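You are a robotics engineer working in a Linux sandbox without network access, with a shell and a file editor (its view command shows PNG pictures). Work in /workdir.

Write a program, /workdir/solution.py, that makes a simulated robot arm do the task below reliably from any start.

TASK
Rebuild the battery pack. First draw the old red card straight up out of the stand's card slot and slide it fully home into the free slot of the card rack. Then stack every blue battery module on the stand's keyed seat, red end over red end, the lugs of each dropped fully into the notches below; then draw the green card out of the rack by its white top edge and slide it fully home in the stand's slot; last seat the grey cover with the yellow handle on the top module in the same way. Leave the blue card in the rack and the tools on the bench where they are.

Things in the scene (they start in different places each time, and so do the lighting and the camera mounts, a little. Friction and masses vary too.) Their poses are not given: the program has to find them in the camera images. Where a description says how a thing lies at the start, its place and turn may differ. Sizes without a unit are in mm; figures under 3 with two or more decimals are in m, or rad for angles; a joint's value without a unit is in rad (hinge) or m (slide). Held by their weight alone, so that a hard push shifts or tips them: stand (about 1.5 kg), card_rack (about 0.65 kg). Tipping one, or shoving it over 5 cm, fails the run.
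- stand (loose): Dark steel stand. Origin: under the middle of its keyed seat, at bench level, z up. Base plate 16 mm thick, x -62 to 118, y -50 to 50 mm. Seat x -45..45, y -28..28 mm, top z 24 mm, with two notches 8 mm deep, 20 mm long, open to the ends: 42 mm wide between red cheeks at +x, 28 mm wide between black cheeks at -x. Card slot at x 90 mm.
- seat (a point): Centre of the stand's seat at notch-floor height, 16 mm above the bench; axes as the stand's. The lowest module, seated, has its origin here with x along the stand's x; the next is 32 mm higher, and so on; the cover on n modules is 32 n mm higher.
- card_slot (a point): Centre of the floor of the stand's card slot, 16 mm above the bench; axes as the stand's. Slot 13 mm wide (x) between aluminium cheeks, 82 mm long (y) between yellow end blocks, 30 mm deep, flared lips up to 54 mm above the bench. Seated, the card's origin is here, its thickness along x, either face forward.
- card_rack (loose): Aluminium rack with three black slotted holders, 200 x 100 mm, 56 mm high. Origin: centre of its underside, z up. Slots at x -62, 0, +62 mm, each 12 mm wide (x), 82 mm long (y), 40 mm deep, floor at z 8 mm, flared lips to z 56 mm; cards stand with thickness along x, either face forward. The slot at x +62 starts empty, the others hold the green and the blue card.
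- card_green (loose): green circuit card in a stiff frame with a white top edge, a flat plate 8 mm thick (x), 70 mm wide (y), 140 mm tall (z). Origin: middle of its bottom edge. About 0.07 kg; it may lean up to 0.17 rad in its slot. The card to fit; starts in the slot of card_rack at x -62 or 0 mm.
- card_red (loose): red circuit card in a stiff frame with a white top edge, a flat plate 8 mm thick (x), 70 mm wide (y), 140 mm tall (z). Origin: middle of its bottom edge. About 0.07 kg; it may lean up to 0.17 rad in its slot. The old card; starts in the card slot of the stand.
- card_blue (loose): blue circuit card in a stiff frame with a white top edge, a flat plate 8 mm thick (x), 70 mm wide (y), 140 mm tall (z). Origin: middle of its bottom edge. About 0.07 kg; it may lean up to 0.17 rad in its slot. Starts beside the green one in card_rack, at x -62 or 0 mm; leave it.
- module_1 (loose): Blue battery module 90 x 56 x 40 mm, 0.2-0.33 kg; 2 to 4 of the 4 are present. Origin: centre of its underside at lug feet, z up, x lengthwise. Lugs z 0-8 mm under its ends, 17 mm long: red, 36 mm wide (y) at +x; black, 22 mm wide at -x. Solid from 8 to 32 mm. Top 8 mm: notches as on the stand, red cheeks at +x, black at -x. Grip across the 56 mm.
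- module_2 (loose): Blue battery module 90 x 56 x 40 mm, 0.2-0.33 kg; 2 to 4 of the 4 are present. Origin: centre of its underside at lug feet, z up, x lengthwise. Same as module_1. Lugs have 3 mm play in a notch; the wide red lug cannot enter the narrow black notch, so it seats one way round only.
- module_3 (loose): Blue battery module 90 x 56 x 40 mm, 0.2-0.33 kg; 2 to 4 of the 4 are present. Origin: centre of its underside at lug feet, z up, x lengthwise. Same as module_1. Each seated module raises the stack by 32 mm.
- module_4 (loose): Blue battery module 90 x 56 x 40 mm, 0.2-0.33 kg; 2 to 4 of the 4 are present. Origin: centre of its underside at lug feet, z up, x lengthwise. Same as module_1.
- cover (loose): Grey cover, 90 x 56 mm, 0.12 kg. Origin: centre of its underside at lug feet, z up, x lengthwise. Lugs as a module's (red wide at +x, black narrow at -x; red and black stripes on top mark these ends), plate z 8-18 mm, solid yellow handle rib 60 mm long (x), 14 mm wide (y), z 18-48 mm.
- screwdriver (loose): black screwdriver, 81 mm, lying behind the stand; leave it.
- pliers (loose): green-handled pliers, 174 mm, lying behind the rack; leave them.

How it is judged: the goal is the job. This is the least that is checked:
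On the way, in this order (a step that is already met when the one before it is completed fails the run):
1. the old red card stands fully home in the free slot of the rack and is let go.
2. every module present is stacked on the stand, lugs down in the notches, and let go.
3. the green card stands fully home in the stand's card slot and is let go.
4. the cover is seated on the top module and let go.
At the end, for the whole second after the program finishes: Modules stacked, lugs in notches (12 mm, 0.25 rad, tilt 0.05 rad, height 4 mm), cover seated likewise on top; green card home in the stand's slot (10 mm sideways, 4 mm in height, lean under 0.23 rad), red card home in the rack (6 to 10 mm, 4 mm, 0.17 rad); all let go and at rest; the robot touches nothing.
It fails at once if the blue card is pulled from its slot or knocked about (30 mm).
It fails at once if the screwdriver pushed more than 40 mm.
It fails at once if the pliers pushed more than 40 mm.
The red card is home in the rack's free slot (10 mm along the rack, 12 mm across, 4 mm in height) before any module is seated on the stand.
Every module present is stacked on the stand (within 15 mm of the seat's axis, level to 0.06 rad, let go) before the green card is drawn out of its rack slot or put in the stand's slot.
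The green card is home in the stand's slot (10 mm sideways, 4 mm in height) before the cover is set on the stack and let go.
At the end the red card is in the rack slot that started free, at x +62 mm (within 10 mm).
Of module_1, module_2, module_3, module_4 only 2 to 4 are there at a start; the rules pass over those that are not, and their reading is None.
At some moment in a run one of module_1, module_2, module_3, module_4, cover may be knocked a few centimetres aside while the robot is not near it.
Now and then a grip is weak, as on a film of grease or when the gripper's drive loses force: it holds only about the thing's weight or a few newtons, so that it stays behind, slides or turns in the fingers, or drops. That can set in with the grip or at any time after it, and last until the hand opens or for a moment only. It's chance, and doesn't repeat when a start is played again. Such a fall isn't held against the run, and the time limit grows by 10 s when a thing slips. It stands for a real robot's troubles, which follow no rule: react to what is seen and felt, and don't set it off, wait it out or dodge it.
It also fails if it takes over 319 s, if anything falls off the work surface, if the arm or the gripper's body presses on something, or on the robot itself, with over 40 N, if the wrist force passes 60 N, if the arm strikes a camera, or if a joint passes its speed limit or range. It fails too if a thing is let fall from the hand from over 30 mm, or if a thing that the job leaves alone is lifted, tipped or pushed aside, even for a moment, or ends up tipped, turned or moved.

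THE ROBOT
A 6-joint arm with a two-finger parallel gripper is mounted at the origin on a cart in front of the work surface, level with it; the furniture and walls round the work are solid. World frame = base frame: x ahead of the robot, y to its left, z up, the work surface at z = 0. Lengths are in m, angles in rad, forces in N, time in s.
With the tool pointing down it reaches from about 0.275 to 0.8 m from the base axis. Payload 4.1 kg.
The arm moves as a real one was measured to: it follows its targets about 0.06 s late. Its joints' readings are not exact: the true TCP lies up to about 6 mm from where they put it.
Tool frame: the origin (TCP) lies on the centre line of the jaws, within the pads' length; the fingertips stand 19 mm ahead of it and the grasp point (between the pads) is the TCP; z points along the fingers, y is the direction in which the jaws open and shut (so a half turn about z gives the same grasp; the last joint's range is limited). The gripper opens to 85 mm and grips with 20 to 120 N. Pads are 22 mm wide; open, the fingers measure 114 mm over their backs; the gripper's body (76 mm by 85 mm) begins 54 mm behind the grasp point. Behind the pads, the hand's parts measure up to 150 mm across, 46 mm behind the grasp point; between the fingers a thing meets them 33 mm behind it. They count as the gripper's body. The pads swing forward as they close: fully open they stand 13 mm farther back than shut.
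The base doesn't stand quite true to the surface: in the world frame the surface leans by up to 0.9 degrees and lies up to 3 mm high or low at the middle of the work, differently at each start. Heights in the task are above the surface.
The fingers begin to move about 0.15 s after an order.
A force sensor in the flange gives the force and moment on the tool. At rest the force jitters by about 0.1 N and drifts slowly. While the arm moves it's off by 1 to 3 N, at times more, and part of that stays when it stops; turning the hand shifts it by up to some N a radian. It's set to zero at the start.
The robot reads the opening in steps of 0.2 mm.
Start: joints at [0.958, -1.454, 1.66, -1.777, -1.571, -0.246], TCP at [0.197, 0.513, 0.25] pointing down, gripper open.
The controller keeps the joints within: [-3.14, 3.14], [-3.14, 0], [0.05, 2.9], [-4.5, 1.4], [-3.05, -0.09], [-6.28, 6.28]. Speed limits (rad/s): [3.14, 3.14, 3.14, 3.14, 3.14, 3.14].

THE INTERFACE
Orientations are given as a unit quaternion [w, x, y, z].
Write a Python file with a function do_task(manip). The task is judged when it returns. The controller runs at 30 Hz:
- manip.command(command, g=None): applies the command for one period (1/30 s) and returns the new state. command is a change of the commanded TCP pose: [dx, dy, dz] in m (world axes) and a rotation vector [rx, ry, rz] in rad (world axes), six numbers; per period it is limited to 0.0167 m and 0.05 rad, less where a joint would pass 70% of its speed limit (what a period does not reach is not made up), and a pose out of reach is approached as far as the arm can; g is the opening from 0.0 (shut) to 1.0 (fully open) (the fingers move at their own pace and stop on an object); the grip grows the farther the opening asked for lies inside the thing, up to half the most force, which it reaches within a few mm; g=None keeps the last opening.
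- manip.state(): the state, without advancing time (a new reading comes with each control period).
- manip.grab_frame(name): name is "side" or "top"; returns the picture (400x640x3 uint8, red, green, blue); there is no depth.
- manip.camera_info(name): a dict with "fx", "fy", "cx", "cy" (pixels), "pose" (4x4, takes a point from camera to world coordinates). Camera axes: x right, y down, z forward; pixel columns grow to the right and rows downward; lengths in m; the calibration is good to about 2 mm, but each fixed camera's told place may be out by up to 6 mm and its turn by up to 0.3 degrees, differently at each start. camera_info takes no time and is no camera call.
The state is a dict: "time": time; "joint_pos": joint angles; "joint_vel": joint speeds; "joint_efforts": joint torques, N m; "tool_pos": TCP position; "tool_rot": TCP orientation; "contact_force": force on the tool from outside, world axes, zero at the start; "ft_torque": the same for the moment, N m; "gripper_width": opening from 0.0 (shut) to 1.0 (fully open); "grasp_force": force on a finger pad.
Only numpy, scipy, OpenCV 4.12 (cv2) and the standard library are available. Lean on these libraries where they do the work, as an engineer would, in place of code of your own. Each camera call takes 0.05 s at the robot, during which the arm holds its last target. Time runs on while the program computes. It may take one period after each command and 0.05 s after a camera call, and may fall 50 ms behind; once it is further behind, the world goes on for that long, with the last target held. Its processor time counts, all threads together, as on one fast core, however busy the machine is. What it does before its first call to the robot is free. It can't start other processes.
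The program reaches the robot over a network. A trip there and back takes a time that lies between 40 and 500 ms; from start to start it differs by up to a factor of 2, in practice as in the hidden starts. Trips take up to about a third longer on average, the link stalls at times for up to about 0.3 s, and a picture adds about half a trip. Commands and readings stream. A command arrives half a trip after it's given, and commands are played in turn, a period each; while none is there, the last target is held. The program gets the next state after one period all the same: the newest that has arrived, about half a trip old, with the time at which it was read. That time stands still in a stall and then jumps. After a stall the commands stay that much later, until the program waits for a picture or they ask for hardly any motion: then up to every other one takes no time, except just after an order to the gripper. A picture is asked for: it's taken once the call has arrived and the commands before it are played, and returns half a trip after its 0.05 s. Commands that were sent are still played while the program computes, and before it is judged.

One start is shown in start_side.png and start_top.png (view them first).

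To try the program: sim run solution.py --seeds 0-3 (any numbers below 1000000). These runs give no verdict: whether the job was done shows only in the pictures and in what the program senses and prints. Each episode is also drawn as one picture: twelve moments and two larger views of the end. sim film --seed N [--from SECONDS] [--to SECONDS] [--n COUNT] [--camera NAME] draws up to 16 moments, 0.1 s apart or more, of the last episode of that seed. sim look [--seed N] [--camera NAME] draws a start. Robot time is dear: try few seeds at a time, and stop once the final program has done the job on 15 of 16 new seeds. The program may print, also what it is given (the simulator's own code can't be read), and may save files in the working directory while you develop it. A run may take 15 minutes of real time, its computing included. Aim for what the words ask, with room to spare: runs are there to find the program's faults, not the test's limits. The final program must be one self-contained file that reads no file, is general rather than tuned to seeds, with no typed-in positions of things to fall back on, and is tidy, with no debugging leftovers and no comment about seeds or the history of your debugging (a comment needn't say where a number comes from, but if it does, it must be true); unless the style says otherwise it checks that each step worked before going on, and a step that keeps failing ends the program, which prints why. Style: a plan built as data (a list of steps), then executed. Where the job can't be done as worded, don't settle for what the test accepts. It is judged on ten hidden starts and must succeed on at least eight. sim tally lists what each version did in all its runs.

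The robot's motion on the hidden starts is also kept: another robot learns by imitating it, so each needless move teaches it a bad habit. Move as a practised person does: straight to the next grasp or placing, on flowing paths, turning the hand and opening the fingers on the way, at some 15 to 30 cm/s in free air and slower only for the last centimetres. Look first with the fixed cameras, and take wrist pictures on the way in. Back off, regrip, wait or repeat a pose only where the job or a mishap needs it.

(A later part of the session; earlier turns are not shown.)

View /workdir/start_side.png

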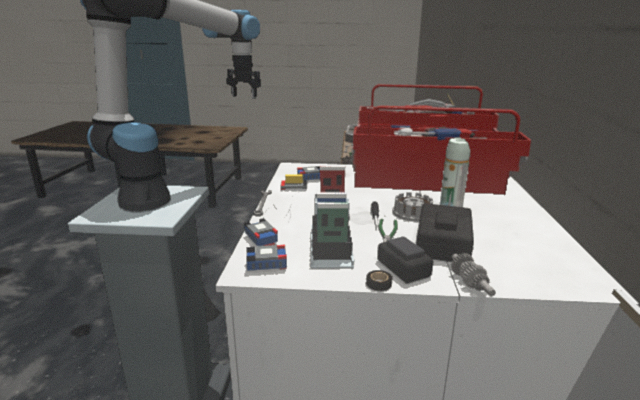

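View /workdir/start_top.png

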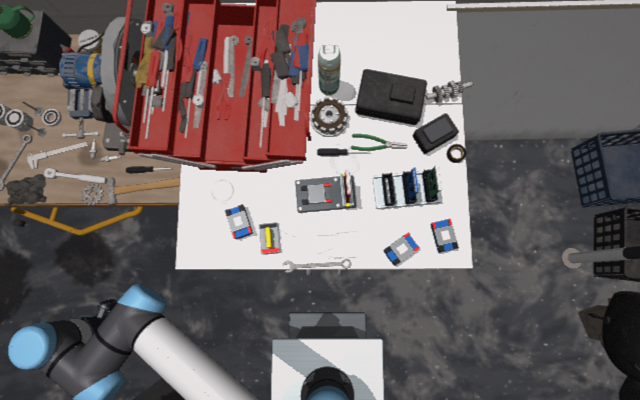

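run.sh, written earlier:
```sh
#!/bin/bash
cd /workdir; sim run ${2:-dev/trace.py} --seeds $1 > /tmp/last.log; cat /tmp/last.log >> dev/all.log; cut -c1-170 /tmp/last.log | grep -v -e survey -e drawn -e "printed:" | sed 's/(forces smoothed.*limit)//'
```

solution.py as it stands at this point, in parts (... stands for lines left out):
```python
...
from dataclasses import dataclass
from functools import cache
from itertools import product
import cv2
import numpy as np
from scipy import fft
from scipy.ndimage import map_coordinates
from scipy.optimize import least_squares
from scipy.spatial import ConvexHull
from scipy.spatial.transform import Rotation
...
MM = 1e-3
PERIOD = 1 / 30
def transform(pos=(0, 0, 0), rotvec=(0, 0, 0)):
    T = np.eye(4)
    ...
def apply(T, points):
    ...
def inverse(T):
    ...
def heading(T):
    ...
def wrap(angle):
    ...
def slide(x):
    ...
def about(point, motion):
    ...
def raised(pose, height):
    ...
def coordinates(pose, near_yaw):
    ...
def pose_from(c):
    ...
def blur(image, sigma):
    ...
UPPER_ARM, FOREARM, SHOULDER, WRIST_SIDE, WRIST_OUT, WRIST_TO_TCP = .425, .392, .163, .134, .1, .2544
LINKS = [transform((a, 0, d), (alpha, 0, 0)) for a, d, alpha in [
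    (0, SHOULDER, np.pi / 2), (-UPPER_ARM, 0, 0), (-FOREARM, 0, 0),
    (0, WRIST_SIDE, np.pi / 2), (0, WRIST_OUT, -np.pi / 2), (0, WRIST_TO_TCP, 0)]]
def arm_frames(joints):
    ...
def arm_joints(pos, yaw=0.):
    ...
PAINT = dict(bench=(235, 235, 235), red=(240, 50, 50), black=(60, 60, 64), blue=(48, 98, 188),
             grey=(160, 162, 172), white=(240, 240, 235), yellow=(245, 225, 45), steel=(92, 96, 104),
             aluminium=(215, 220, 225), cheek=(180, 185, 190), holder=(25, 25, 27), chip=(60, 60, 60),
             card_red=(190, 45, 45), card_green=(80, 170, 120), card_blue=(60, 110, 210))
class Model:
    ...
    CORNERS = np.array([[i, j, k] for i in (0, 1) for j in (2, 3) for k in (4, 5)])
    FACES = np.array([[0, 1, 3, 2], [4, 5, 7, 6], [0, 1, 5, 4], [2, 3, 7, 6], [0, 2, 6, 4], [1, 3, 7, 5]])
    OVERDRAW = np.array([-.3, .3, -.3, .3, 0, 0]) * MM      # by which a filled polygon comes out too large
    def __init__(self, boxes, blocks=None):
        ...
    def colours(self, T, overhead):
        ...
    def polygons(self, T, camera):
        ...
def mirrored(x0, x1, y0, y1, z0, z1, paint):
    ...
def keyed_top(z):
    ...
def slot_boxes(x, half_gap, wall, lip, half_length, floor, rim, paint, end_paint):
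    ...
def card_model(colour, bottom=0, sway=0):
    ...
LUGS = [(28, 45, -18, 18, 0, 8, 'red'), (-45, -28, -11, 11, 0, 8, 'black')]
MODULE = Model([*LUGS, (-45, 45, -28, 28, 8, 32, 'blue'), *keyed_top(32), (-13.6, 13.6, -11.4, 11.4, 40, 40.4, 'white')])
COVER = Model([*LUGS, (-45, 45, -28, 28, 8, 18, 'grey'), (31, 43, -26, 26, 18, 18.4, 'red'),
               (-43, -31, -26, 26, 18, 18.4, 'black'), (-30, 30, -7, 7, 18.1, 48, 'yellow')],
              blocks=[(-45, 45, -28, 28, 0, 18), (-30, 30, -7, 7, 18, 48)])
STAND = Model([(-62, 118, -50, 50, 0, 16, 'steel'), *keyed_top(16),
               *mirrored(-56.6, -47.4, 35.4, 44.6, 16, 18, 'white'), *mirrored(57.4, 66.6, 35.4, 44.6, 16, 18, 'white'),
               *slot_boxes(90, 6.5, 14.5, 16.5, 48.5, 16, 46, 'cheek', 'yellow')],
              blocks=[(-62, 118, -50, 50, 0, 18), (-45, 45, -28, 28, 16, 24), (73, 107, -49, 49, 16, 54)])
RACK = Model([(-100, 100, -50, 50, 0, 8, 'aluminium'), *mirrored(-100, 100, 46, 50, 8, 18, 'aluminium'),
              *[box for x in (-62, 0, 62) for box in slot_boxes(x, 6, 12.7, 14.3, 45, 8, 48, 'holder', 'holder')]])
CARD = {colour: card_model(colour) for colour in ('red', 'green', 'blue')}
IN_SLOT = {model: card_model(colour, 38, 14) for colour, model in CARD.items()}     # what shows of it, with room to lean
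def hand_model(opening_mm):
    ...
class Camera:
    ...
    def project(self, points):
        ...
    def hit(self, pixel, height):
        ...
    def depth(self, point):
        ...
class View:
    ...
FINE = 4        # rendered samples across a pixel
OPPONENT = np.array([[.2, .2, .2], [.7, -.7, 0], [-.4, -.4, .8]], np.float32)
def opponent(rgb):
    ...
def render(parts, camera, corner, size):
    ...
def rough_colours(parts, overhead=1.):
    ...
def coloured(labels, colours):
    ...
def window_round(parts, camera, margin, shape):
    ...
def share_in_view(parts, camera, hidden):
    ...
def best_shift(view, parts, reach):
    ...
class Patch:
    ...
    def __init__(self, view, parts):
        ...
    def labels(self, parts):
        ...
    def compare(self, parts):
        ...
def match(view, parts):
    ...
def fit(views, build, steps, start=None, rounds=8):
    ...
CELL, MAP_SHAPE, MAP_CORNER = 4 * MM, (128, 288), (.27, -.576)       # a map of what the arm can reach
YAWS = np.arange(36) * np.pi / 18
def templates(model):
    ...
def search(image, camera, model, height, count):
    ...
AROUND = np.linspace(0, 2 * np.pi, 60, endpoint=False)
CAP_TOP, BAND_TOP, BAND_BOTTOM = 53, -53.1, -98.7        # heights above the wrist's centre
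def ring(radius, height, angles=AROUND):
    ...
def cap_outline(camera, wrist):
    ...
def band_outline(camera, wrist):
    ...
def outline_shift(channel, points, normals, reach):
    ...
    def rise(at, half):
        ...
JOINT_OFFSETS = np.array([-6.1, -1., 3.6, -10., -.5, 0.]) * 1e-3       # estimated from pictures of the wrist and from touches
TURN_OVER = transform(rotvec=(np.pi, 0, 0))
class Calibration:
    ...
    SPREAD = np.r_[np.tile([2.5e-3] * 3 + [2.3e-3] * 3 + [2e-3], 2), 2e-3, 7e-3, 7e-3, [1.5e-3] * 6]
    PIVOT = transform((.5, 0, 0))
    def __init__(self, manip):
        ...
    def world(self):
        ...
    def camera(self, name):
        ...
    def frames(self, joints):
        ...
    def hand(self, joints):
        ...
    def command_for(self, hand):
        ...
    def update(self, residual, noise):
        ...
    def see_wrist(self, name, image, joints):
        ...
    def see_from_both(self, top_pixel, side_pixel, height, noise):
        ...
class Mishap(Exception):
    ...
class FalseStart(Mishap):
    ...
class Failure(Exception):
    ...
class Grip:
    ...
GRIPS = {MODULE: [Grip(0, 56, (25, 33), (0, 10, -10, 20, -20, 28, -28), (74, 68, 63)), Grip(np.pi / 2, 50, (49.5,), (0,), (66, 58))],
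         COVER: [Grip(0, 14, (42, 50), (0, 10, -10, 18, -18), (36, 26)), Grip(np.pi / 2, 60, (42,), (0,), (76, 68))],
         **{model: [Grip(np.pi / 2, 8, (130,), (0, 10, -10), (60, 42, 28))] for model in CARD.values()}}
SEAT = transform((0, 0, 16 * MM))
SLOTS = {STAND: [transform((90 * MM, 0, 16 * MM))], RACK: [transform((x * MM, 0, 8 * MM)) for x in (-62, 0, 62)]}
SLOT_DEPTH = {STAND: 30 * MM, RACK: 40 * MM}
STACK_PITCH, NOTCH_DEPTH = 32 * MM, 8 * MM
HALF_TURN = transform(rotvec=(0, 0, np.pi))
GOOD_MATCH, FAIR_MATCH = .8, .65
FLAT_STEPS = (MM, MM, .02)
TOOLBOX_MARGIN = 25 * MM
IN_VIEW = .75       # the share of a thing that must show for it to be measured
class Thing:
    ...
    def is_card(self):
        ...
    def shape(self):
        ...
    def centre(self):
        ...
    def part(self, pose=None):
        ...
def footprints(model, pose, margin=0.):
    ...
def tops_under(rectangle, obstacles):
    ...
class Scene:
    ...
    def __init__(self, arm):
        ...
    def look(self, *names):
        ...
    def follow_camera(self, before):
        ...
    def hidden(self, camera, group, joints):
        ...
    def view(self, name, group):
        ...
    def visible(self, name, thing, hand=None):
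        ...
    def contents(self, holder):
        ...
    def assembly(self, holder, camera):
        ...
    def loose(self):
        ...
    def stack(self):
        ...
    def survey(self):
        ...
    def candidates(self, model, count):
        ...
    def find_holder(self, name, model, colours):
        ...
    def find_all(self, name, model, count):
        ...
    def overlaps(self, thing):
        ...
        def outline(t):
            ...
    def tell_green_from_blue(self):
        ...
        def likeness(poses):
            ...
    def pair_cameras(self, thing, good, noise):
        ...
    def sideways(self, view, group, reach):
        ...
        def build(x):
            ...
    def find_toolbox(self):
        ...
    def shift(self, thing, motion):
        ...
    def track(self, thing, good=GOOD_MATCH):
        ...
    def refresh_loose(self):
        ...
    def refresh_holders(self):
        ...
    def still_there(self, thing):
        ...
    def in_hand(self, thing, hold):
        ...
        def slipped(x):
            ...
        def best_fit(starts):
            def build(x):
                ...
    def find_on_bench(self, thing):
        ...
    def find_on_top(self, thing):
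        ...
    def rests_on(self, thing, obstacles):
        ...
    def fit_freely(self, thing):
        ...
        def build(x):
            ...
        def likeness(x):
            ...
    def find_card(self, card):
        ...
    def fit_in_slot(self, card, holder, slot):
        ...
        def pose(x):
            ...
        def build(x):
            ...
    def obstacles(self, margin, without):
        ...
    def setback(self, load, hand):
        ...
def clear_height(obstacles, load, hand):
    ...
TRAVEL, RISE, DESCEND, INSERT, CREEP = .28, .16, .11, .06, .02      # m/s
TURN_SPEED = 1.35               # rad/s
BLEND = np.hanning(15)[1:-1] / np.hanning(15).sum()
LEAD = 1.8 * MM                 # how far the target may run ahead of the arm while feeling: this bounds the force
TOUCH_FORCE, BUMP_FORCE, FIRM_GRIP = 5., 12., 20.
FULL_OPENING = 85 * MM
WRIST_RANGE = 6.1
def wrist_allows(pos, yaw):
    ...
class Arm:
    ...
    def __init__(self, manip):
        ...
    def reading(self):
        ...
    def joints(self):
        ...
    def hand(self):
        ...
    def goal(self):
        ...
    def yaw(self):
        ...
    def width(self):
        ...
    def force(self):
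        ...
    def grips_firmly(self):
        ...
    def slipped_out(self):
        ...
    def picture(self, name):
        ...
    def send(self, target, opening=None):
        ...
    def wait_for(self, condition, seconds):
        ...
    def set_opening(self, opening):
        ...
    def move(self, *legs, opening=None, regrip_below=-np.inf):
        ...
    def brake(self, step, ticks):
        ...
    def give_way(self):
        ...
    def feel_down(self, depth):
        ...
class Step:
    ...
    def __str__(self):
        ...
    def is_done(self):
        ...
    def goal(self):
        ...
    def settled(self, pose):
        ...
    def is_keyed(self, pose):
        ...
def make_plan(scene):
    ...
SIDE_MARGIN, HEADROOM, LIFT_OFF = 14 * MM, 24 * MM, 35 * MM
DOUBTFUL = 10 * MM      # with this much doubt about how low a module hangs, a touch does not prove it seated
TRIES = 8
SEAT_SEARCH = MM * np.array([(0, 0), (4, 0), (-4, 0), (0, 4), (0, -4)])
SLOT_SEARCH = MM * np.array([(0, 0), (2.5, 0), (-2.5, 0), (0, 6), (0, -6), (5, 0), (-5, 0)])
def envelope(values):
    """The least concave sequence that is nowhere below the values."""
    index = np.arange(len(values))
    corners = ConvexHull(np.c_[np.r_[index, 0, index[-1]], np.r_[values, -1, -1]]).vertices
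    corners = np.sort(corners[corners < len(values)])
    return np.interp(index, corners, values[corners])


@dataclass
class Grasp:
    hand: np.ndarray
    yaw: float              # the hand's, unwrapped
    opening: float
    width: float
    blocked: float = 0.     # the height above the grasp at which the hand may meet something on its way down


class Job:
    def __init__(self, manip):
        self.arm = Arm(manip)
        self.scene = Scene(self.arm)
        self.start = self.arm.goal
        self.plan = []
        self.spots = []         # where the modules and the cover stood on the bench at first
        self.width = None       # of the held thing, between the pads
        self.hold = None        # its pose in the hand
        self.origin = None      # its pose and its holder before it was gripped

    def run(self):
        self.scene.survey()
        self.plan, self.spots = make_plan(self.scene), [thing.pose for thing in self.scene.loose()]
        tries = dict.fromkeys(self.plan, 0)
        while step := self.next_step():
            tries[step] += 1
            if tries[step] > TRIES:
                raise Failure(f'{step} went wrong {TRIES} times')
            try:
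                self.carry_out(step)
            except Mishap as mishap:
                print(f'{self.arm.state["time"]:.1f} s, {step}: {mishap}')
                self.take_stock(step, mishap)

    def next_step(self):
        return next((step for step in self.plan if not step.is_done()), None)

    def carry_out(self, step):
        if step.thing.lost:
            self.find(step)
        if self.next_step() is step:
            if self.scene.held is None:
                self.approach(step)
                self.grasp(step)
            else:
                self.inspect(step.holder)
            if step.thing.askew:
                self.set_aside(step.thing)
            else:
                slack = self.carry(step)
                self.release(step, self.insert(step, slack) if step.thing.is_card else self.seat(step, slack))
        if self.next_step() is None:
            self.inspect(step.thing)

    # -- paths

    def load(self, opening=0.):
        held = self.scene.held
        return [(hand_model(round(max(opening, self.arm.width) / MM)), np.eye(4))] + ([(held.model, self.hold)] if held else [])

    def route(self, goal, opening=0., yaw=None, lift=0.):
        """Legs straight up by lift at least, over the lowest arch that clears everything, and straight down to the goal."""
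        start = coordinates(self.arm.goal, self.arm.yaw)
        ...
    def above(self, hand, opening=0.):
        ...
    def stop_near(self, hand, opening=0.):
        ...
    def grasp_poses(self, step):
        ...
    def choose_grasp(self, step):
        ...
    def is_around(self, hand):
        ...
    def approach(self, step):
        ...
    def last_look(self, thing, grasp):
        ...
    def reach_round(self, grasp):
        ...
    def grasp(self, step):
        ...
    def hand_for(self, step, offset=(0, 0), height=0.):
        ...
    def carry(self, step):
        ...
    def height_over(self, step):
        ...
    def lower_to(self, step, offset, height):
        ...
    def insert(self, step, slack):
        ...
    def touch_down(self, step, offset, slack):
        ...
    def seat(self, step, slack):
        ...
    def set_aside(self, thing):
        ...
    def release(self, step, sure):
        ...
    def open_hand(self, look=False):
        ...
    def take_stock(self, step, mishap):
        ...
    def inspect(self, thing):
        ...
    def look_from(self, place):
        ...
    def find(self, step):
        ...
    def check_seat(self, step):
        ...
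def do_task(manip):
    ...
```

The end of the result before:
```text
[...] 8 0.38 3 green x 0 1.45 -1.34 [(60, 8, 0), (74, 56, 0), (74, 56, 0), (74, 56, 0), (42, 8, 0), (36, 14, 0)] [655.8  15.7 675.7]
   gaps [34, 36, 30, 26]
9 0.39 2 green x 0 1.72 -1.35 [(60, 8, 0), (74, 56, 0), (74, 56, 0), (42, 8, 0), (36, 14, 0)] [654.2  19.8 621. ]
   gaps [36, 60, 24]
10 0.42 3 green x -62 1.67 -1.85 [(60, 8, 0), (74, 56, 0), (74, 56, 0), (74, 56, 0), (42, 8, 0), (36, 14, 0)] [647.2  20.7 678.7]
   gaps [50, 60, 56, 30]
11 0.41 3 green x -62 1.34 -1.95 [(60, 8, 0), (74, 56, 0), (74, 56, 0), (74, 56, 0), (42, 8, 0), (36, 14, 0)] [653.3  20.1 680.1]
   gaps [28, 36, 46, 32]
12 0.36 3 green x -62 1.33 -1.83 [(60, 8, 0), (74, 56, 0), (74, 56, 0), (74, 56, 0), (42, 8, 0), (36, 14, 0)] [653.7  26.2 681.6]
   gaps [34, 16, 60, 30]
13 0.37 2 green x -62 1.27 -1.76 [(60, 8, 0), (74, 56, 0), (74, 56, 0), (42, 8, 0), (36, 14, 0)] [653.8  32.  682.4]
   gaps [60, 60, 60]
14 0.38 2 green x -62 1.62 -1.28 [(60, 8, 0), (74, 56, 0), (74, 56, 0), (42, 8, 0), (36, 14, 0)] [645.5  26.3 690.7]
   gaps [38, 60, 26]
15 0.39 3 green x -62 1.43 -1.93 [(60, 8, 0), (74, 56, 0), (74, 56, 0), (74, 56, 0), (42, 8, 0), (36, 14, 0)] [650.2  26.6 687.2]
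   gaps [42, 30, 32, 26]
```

```bash
cd /workdir && md5sum solution.py && sim run solution.py --seeds 100-103 | tee -a dev/final.log
```

```text
ec27ad0de061f55ff28391559244fb3e  solution.py
seed 100: ran (53.67 s, 0.73 s of it while the program computed)
  peaks (forces smoothed over 0.04 s; joint_speed as a share of its limit): {'wrist_N': 25.71, 'joint_speed': 0.52}
  printed:
    44.5 s, cover to the stand: the grip weakened
    The pack is rebuilt.
seed 101: ran (44.24 s, 0.54 s of it while the program computed)
  peaks (forces smoothed over 0.04 s; joint_speed as a share of its limit): {'wrist_N': 18.3, 'joint_speed': 0.56}
  printed:
    The pack is rebuilt.
seed 102: ran (50.75 s, 1.38 s of it while the program computed)
  peaks (forces smoothed over 0.04 s; joint_speed as a share of its limit): {'wrist_N': 25.37, 'joint_speed': 0.42}
  printed:
    10.4 s, red card to the rack: it may not be home, and needs a look
    43.3 s, cover to the stand: it has slid by 4 mm in the fingers
    46.7 s, cover to the stand: it may not be home, and needs a look
    The pack is rebuilt.
seed 103: ran (59.67 s, 0.63 s of it while the program computed)
  peaks (forces smoothed over 0.04 s; joint_speed as a share of its limit): {'wrist_N': 21.95, 'joint_speed': 0.55}
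  printed:
    The pack is rebuilt.
seed 100 drawn, picture: /workdir/pics/film_55_100.png
seed 101 drawn, picture: /workdir/pics/film_55_101.png
seed 102 drawn, picture: /workdir/pics/film_55_102.png
seed 103 drawn, picture: /workdir/pics/film_55_103.png
4 run
```

View /workdir/pics/film_55_102.png

```bash
cd /workdir && sim film --seed 102 --from 5.5 --to 12.5 --n 16 --camera side; cat > dev/ends.py <<'EOF'
import sys,cv2,numpy as np
out=[]
for f in sys.argv[1:]:
    im=cv2.imread(f); e=im[675:]
    a=cv2.resize(e[130:330,130:480],None,fx=2,fy=2,interpolation=cv2.INTER_CUBIC); b=cv2.resize(e[135:335,760:1010],None,fx=2,fy=2,interpolation=cv2.INTER_CUBIC)
    r=np.hstack([a,b]); cv2.putText(r,f.split('_')[-1][:-4],(5,25),0,.8,(0,0,255),2); out.append(r)
cv2.imwrite('/tmp/e.png',np.vstack(out))
EOF
python dev/ends.py pics/film_55_10[0-3].png; sim tally | tail -2
```

View /tmp/e.png

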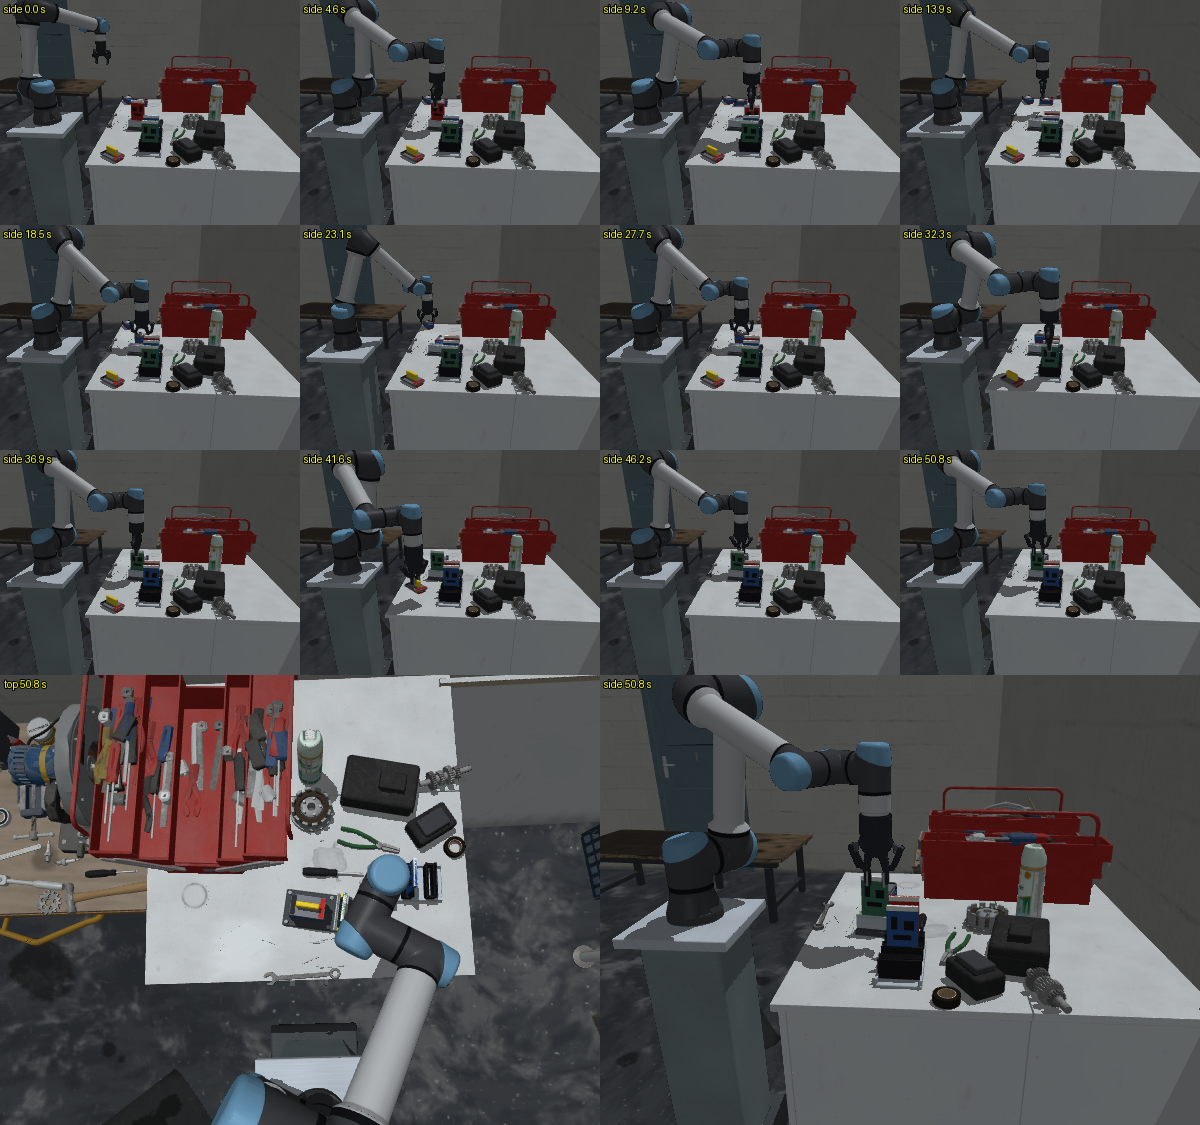

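```text
picture: /workdir/pics/part_3_102.png
version 10, dev/fault.py: 4 runs, on seeds 0-3; peak wrist force 31 N, highest fall 23 mm, largest shift of a thing to be left alone 2 mm
version 11, solution.py as it stands: 4 runs, on seeds 100-103; peak wrist force 26 N, highest fall 0 mm, largest shift of a thing to be left alone 0 mm
```

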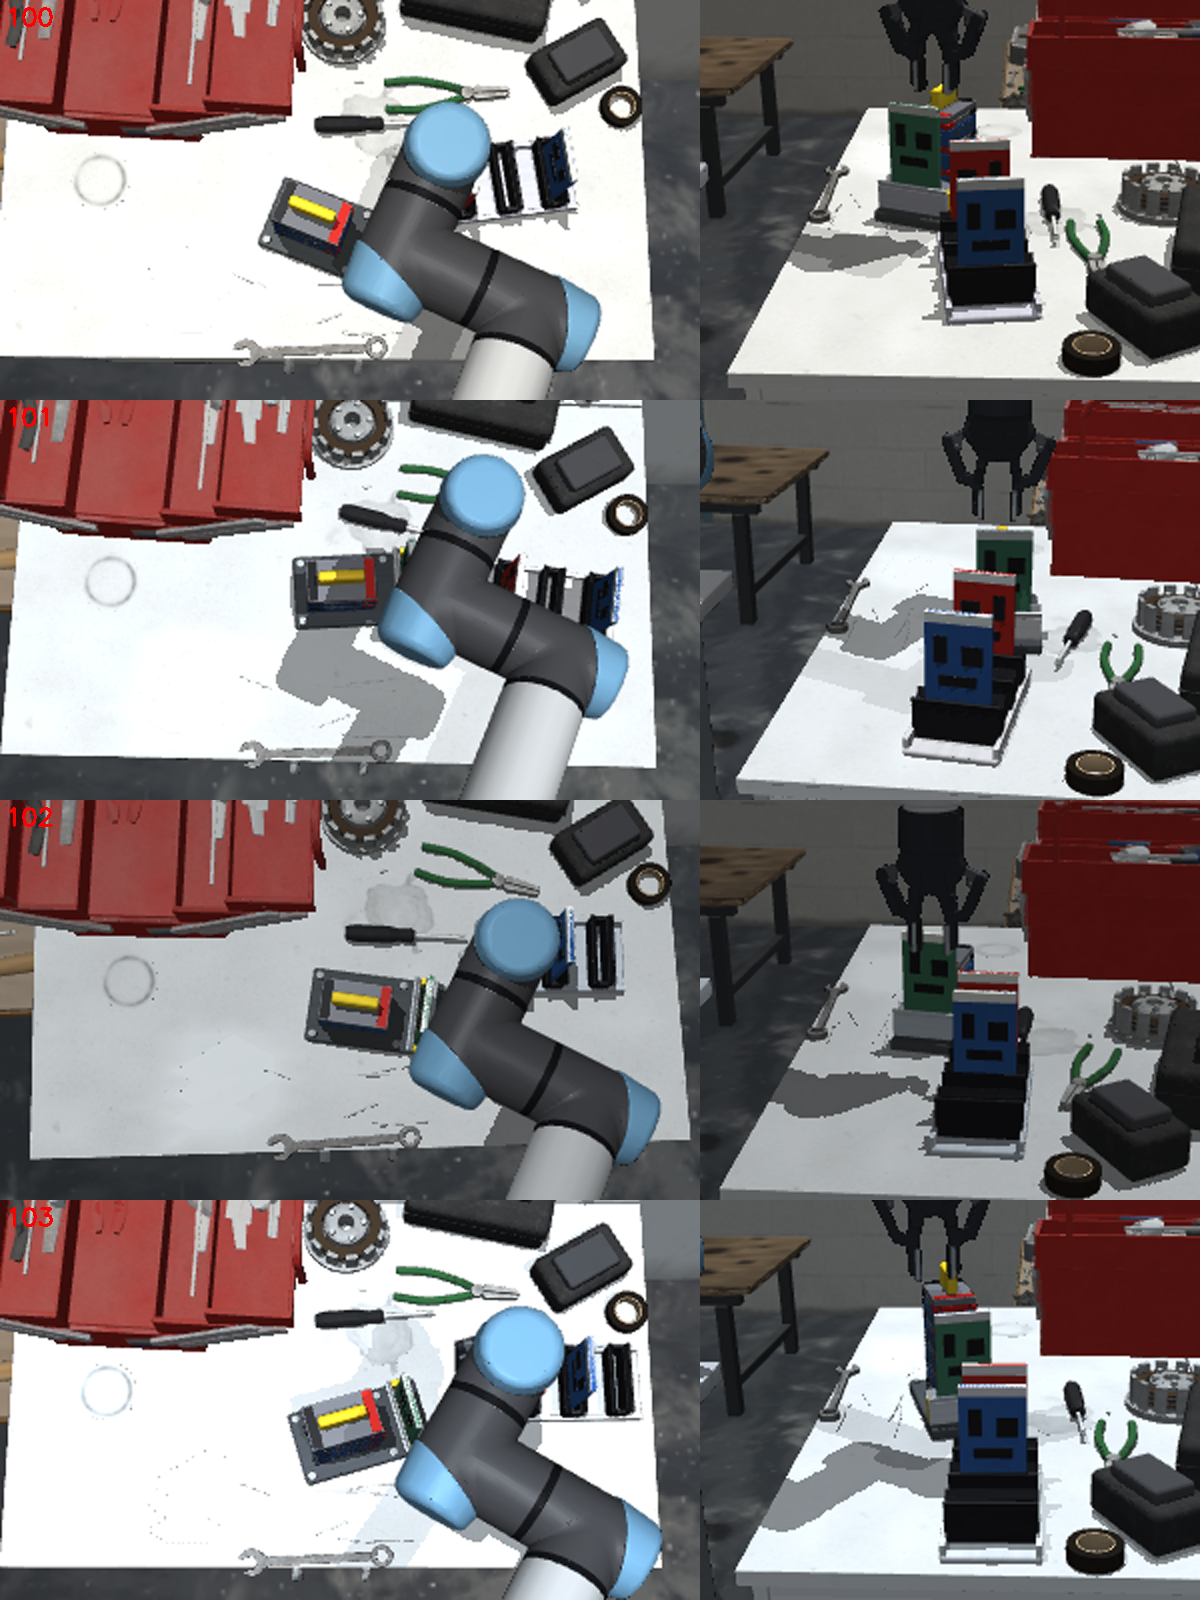

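```bash
cd /workdir && dev/run.sh 102
```

```text
seed 102: ran (47.47 s, 0.7 s of it while the program computed)
  peaks : {'wrist_N': 24.48, 'joint_speed': 0.42}
      5.2 grasp red card w 7.0 hold [  -0.    0. -130.] turn -3.0
      6.9    in hand [ 0.6 -0.1  1. ] 0.96
      9.8 release red card True at [-0.1 -0.2 -0.3  0.1] peakF 12.7
     12.4    find_on_bench module 2  None [537.1 337.1   0.  -13.5   0.    0. ]
     14.5 grasp module 2 w 55.0 hold [ -0.1   0.  -25.1] turn -1.72
     16.6    in hand [0.1] 0.86
     18.4 release module 2 True at [0.1 0.2 0.2 0. ] peakF 12.4
            seen module 2 True vs put [ 0.8 -0.4 -8.9] vs stand [ 0.9 -0.3 -8.9]
     22.3 grasp module 1 w 55.0 hold [  0.1   0.  -25. ] turn -0.66
     24.5    in hand [0.6] 0.89
     26.3 release module 1 True at [0.1 0.  0.1 0. ] peakF 11.2
            seen module 1 True vs put [ 0.6 -0.7 -3.6] vs stand [ 1.2 -0.8 -8. ]
     30.5 grasp green card w 7.0 hold [  -0.1    0.  -130. ] turn 3.0
     32.9    in hand [ 1.4  3.3 -0.9] 0.81
     35.6 release green card True at [ 0.1  0.4 -0.2  0. ] peakF 17.6
     38.0    side check cover True [ 0.1 -0.3] 0.88
     39.3 grasp cover w 13.1 hold [ -0.   0. -42.] turn -1.1
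     41.9    in hand [0.5] 0.85
     44.0 release cover True at [ 0.1  0.  -0.7  0. ] peakF 10.2
            seen cover True vs put [ 0.3 -0.3 -5.7] vs stand [ 1.1 -0.8 -8.3]
    The pack is rebuilt.
    KEY 350336
1 run
```

```bash
cd /workdir && python - <<'EOF'
s=open('solution.py').read()
i,j=s.index("    def carry_out(self, step):"),s.index("    # -- paths")
s=s[:i]+'''    def carry_out(self, step):
        """One try at the step. It ends early if a look shows the step done, or an earlier one undone."""
        thing = step.thing
        if thing.lost:
            self.find(step)
        if self.next_step() is not step:
            return
        if self.scene.held is None:
            self.approach(step)
            self.grasp(step)
        else:
            self.inspect(step.holder)
        if thing.askew:
            self.set_aside(thing)
            return
        slack = self.carry(step)
        self.release(step, self.insert(step, slack) if thing.is_card else self.seat(step, slack))
        if self.next_step() is None:
            self.inspect(thing)

'''+s[j:]
open('solution.py','w').write(s)
EOF
md5sum solution.py; sim run solution.py --seeds 104-107 | tee -a dev/final.log | grep -v printed: | sed 's/(forces smoothed.*limit)//'
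```

```text
8c670b24f4608bb246eb298de75b8626  solution.py
seed 104: ran (54.67 s, 0.66 s of it while the program computed)
  peaks : {'wrist_N': 20.01, 'joint_speed': 0.51}
    The pack is rebuilt.
seed 105: ran (69.77 s, 0.57 s of it while the program computed)
  peaks : {'wrist_N': 21.1, 'joint_speed': 0.56}
    5.6 s, red card to the rack: the grip weakened
    9.3 s, red card to the rack: the grip weakened
    The pack is rebuilt.
seed 106: ran (45.23 s, 0.91 s of it while the program computed)
  peaks : {'wrist_N': 17.6, 'joint_speed': 0.55}
    The pack is rebuilt.
seed 107: ran (54.01 s, 0.43 s of it while the program computed)
  peaks : {'wrist_N': 23.69, 'joint_speed': 0.55}
    The pack is rebuilt.
seed 104 drawn, picture: /workdir/pics/film_60_104.png
seed 105 drawn, picture: /workdir/pics/film_60_105.png
seed 106 drawn, picture: /workdir/pics/film_60_106.png
seed 107 drawn, picture: /workdir/pics/film_60_107.png
4 run
```

```bash
cd /workdir && python dev/ends.py pics/film_60_10[4-7].png; python - <<'EOF'
import pickle,numpy as np
d=pickle.load(open('data/run_361148.pkl','rb'))
for a,b in[(8.6,11.2),(69.4,71.2)]:
    for c,g,s in d['log']:
        if a<s['time']<b: print(f"{s['time']:.2f} g{g*85:.0f} w{s['gripper_width']*85:.1f} F{s['grasp_force']:.1f} z{s['tool_pos'][2]*1e3:.1f} fz{s['contact_force'][2]:.1f}",end=' | ')
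    print('\n')
EOF
```

View /tmp/e.png

```text
8.79 g0 w60.0 F0.0 z147.1 fz0.4 | 8.82 g0 w56.5 F0.0 z147.2 fz0.3 | 8.86 g0 w51.8 F0.0 z147.2 fz0.2 | 8.89 g0 w46.9 F0.0 z147.2 fz0.3 | 8.92 g0 w43.2 F0.0 z147.1 fz0.2 | 8.95 g0 w38.1 F0.0 z147.2 fz0.3 | 8.99 g0 w32.0 F0.0 z147.2 fz0.2 | 9.03 g0 w26.9 F0.0 z147.2 fz0.3 | 9.06 g0 w21.9 F0.0 z147.1 fz0.3 | 9.08 g0 w18.2 F0.0 z147.2 fz0.3 | 9.12 g0 w12.0 F0.0 z147.1 fz0.3 | 9.15 g0 w8.3 F0.4 z147.2 fz0.7 | 9.19 g0 w7.0 F61.9 z147.3 fz-0.2 | 9.22 g0 w7.0 F62.1 z147.3 fz1.8 | 9.26 g0 w7.0 F62.1 z147.3 fz1.7 | 9.29 g0 w7.0 F62.1 z147.3 fz1.5 | 9.32 g0 w7.0 F62.1 z147.3 fz0.9 | 9.36 g0 w7.0 F62.0 z147.3 fz-0.6 | 9.38 g0 w7.0 F62.0 z147.4 fz-0.7 | 9.43 g0 w7.3 F44.7 z148.0 fz-1.2 | 9.46 g0 w7.8 F12.3 z148.9 fz-1.7 | 9.49 g0 w7.9 F4.9 z150.5 fz-1.8 | 9.53 g0 w7.9 F3.0 z152.7 fz-1.4 | 9.56 g0 w7.9 F2.6 z155.8 fz-0.7 | 9.59 g0 w7.9 F2.3 z159.1 fz0.7 | 9.62 g0 w7.9 F2.1 z161.7 fz1.5 | 9.66 g0 w7.9 F2.0 z163.2 fz1.1 | 9.69 g0 w7.9 F2.0 z163.5 fz0.2 | 9.72 g0 w7.9 F2.0 z163.5 fz0.1 | 9.76 g0 w7.9 F2.0 z163.3 fz0.7 | 9.79 g0 w7.9 F2.1 z162.7 fz0.7 | 9.82 g0 w7.9 F2.1 z162.2 fz0.2 | 9.86 g0 w7.9 F2.2 z161.8 fz-0.0 | 9.89 g0 w7.9 F2.2 z161.6 fz0.2 | 9.93 g0 w7.9 F2.3 z161.4 fz0.4 | 9.96 g0 w7.9 F2.4 z160.9 fz0.2 | 9.98 g0 w7.9 F2.5 z160.6 fz-0.0 | 10.02 g0 w7.9 F2.5 z160.2 fz-0.2 | 10.05 g0 w7.9 F2.5 z159.8 fz0.6 | 10.09 g0 w7.9 F2.6 z159.5 fz0.4 | 10.12 g0 w7.9 F2.6 z159.1 fz0.8 | 10.16 g0 w7.9 F2.6 z158.8 fz0.7 | 10.19 g0 w7.9 F2.7 z158.4 fz0.6 | 10.22 g0 w7.9 F2.7 z158.0 fz0.4 | 10.26 g0 w7.9 F2.7 z157.7 fz0.6 | 10.29 g0 w7.9 F2.8 z157.3 fz0.4 | 10.32 g0 w7.9 F2.8 z157.0 fz0.7 | 10.36 g0 w7.9 F2.8 z156.6 fz0.5 | 10.39 g0 w7.9 F2.9 z156.2 fz0.4 | 10.43 g0 w7.9 F2.9 z155.9 fz0.7 | 10.46 g0 w7.9 F2.9 z155.5 fz0.7 | 10.47 g0 w7.9 F3.0 z155.4 fz0.5 | 10.53 g0 w7.9 F3.0 z154.8 fz0.6 | 10.56 g0 w7.9 F2.6 z154.4 fz0.2 | 10.59 g0 w7.9 F2.5 z154.1 fz0.3 | 10.62 g0 w7.9 F2.5 z153.8 fz-0.0 | 10.66 g0 w7.9 F2.5 z153.5 fz0.7 | 10.69 g0 w7.9 F2.5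 z153.1 fz0.3 | 10.72 g0 w7.9 F2.5 z152.7 fz0.4 | 10.76 g0 w7.9 F2.5 z152.3 fz0.1 | 10.79 g0 w7.9 F2.5 z151.9 fz0.6 | 10.82 g0 w7.9 F2.5 z151.6 fz0.5 | 10.86 g0 w7.9 F2.5 z151.2 fz0.6 | 10.89 g0 w7.9 F2.5 z150.9 fz0.5 | 10.93 g0 w7.9 F2.5 z150.5 fz0.4 | 10.96 g0 w7.9 F2.5 z150.1 fz0.6 | 10.99 g0 w7.9 F2.5 z149.8 fz0.4 | 11.03 g0 w7.9 F2.5 z149.5 fz0.4 | 11.05 g0 w7.9 F2.5 z149.2 fz0.6 | 11.09 g0 w7.9 F2.5 z148.7 fz0.4 | 11.11 g0 w7.9 F2.5 z148.5 fz0.4 | 11.16 g0 w7.9 F2.5 z148.0 fz0.0 | 11.19 g0 w7.9 F2.5 z147.7 fz0.6 | 

69.66 g6 w30.2 F0.0 z42.5 fz0.4 | 69.68 g6 w26.4 F0.0 z42.5 fz0.5 | 69.72 g6 w20.3 F0.0 z42.5 fz0.4 | 69.76 g6 w15.3 F0.0 z42.5 fz0.4 | 69.79 g6 w12.8 F60.3 z42.6 fz1.1 | 69.83 g6 w12.8 F60.6 z42.6 fz2.5 | 69.85 g6 w12.8 F60.6 z42.6 fz2.4 | 69.89 g6 w12.8 F60.6 z42.6 fz2.6 | 69.92 g6 w12.8 F60.6 z42.7 fz1.9 | 69.96 g6 w12.8 F60.4 z42.7 fz0.9 | 69.99 g6 w12.8 F60.2 z42.8 fz-1.0 | 70.02 g6 w12.8 F60.2 z43.1 fz-1.5 | 70.06 g6 w13.8 F12.3 z44.2 fz-1.4 | 70.08 g6 w13.8 F5.3 z45.3 fz-1.0 | 70.12 g6 w13.8 F3.3 z48.1 fz-1.3 | 70.16 g6 w13.8 F2.8 z51.2 fz-1.3 | 70.18 g6 w13.8 F2.7 z53.7 fz0.4 | 70.22 g6 w13.8 F2.6 z57.0 fz1.4 | 70.26 g6 w13.8 F2.5 z58.3 fz0.9 | 70.28 g6 w13.8 F2.4 z58.7 fz0.5 | 70.33 g6 w13.8 F2.2 z58.8 fz0.5 | 70.36 g6 w13.8 F2.2 z58.5 fz0.5 | 70.39 g6 w13.8 F2.2 z58.0 fz0.3 | 70.42 g6 w13.8 F2.3 z57.4 fz-0.0 | 70.45 g6 w13.8 F2.3 z57.1 fz0.1 | 70.49 g6 w13.8 F2.3 z56.8 fz0.2 | 70.53 g6 w13.8 F2.4 z56.6 fz0.7 | 70.56 g6 w13.8 F2.4 z56.2 fz0.8 | 70.59 g6 w13.8 F2.5 z55.7 fz0.1 | 70.62 g6 w13.8 F2.6 z55.3 fz0.3 | 70.66 g6 w13.8 F2.7 z55.0 fz0.3 | 70.69 g6 w13.8 F2.7 z54.7 fz0.6 | 70.72 g6 w13.8 F2.8 z54.5 fz0.1 | 70.76 g6 w13.8 F2.8 z53.9 fz0.4 | 70.79 g6 w13.8 F2.8 z53.5 fz0.3 | 70.82 g6 w13.8 F2.9 z53.3 fz0.3 | 70.86 g6 w13.8 F2.9 z52.9 fz0.4 | 70.89 g6 w13.8 F2.9 z52.6 fz0.4 | 70.92 g6 w13.8 F3.0 z52.1 fz0.2 | 70.95 g6 w13.8 F3.0 z51.9 fz0.4 | 70.99 g6 w13.8 F3.0 z51.5 fz0.6 | 71.03 g6 w13.8 F3.1 z51.1 fz0.5 | 71.06 g6 w13.8 F3.1 z50.7 fz0.8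 | 71.09 g6 w13.8 F3.2 z50.4 fz0.5 | 71.12 g6 w13.8 F3.2 z50.0 fz0.9 | 71.16 g6 w13.8 F3.2 z49.7 fz0.6 | 71.18 g6 w13.8 F3.3 z49.4 fz0.4 |
```

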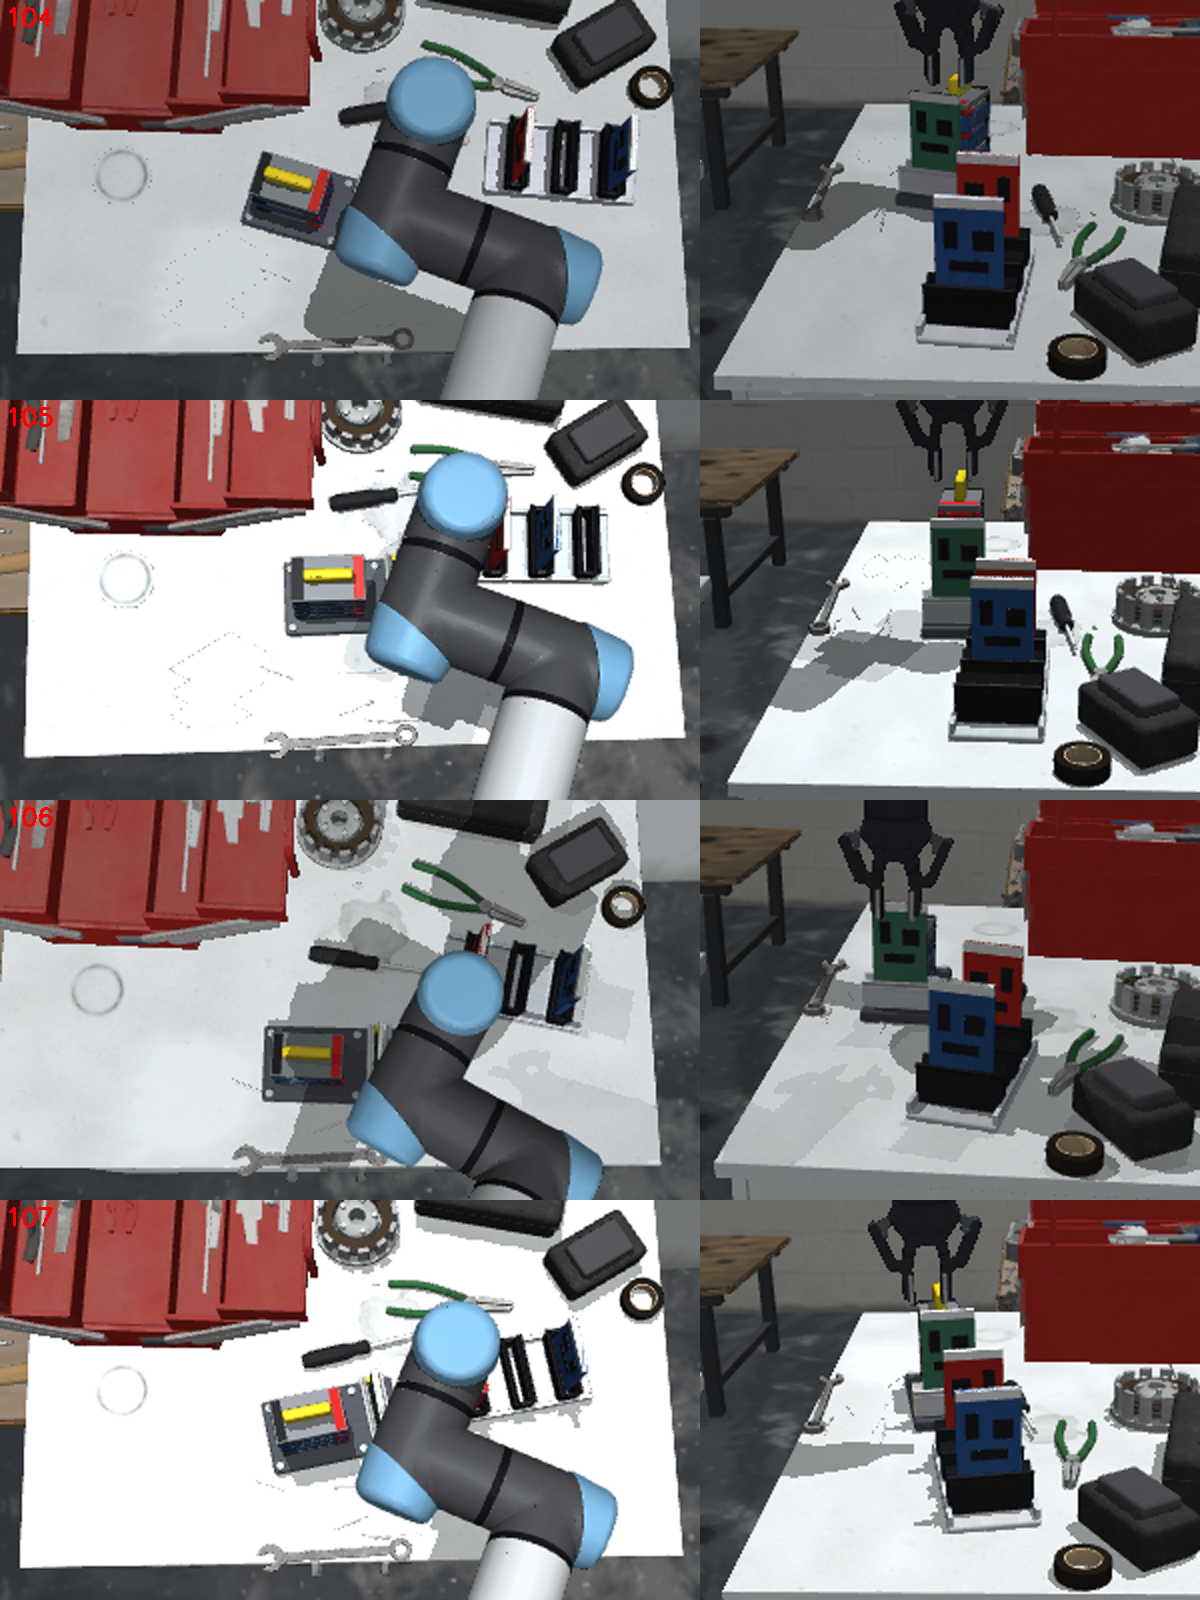

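```bash
cd /workdir && sim run solution.py --seeds 108-111 | tee -a dev/final.log | grep -v printed: | sed 's/(forces smoothed.*limit)//'; python dev/ends.py $(ls -t pics/film_*_108.png | head -1) $(ls -t pics/film_*_109.png | head -1) $(ls -t pics/film_*_110.png | head -1) $(ls -t pics/film_*_111.png | head -1)
```

View /tmp/e.png

```text
seed 108: ran (56.18 s, 0.75 s of it while the program computed)
  peaks : {'wrist_N': 24.73, 'joint_speed': 0.49}
    37.2 s, green card to the stand: the grip weakened
    The pack is rebuilt.
seed 109: ran (58.05 s, 0.48 s of it while the program computed)
  peaks : {'wrist_N': 17.91, 'joint_speed': 0.57}
    The pack is rebuilt.
seed 110: stopped at 14.01 s: the arm or the gripper's body pressed on something with over 40 N (gripper body on tool_box_c19) (14.01 s, 0.5 s of it while the program computed)
  peaks : {'wrist_N': 42.06, 'joint_speed': 0.57}
seed 111: ran (51.98 s, 0.79 s of it while the program computed)
  peaks : {'wrist_N': 24.21, 'joint_speed': 0.58}
    The pack is rebuilt.
seed 108 drawn, picture: /workdir/pics/film_64_108.png
seed 109 drawn, picture: /workdir/pics/film_64_109.png
seed 110 drawn, picture: /workdir/pics/film_64_110.png
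seed 111 drawn, picture: /workdir/pics/film_64_111.png
4 run
```

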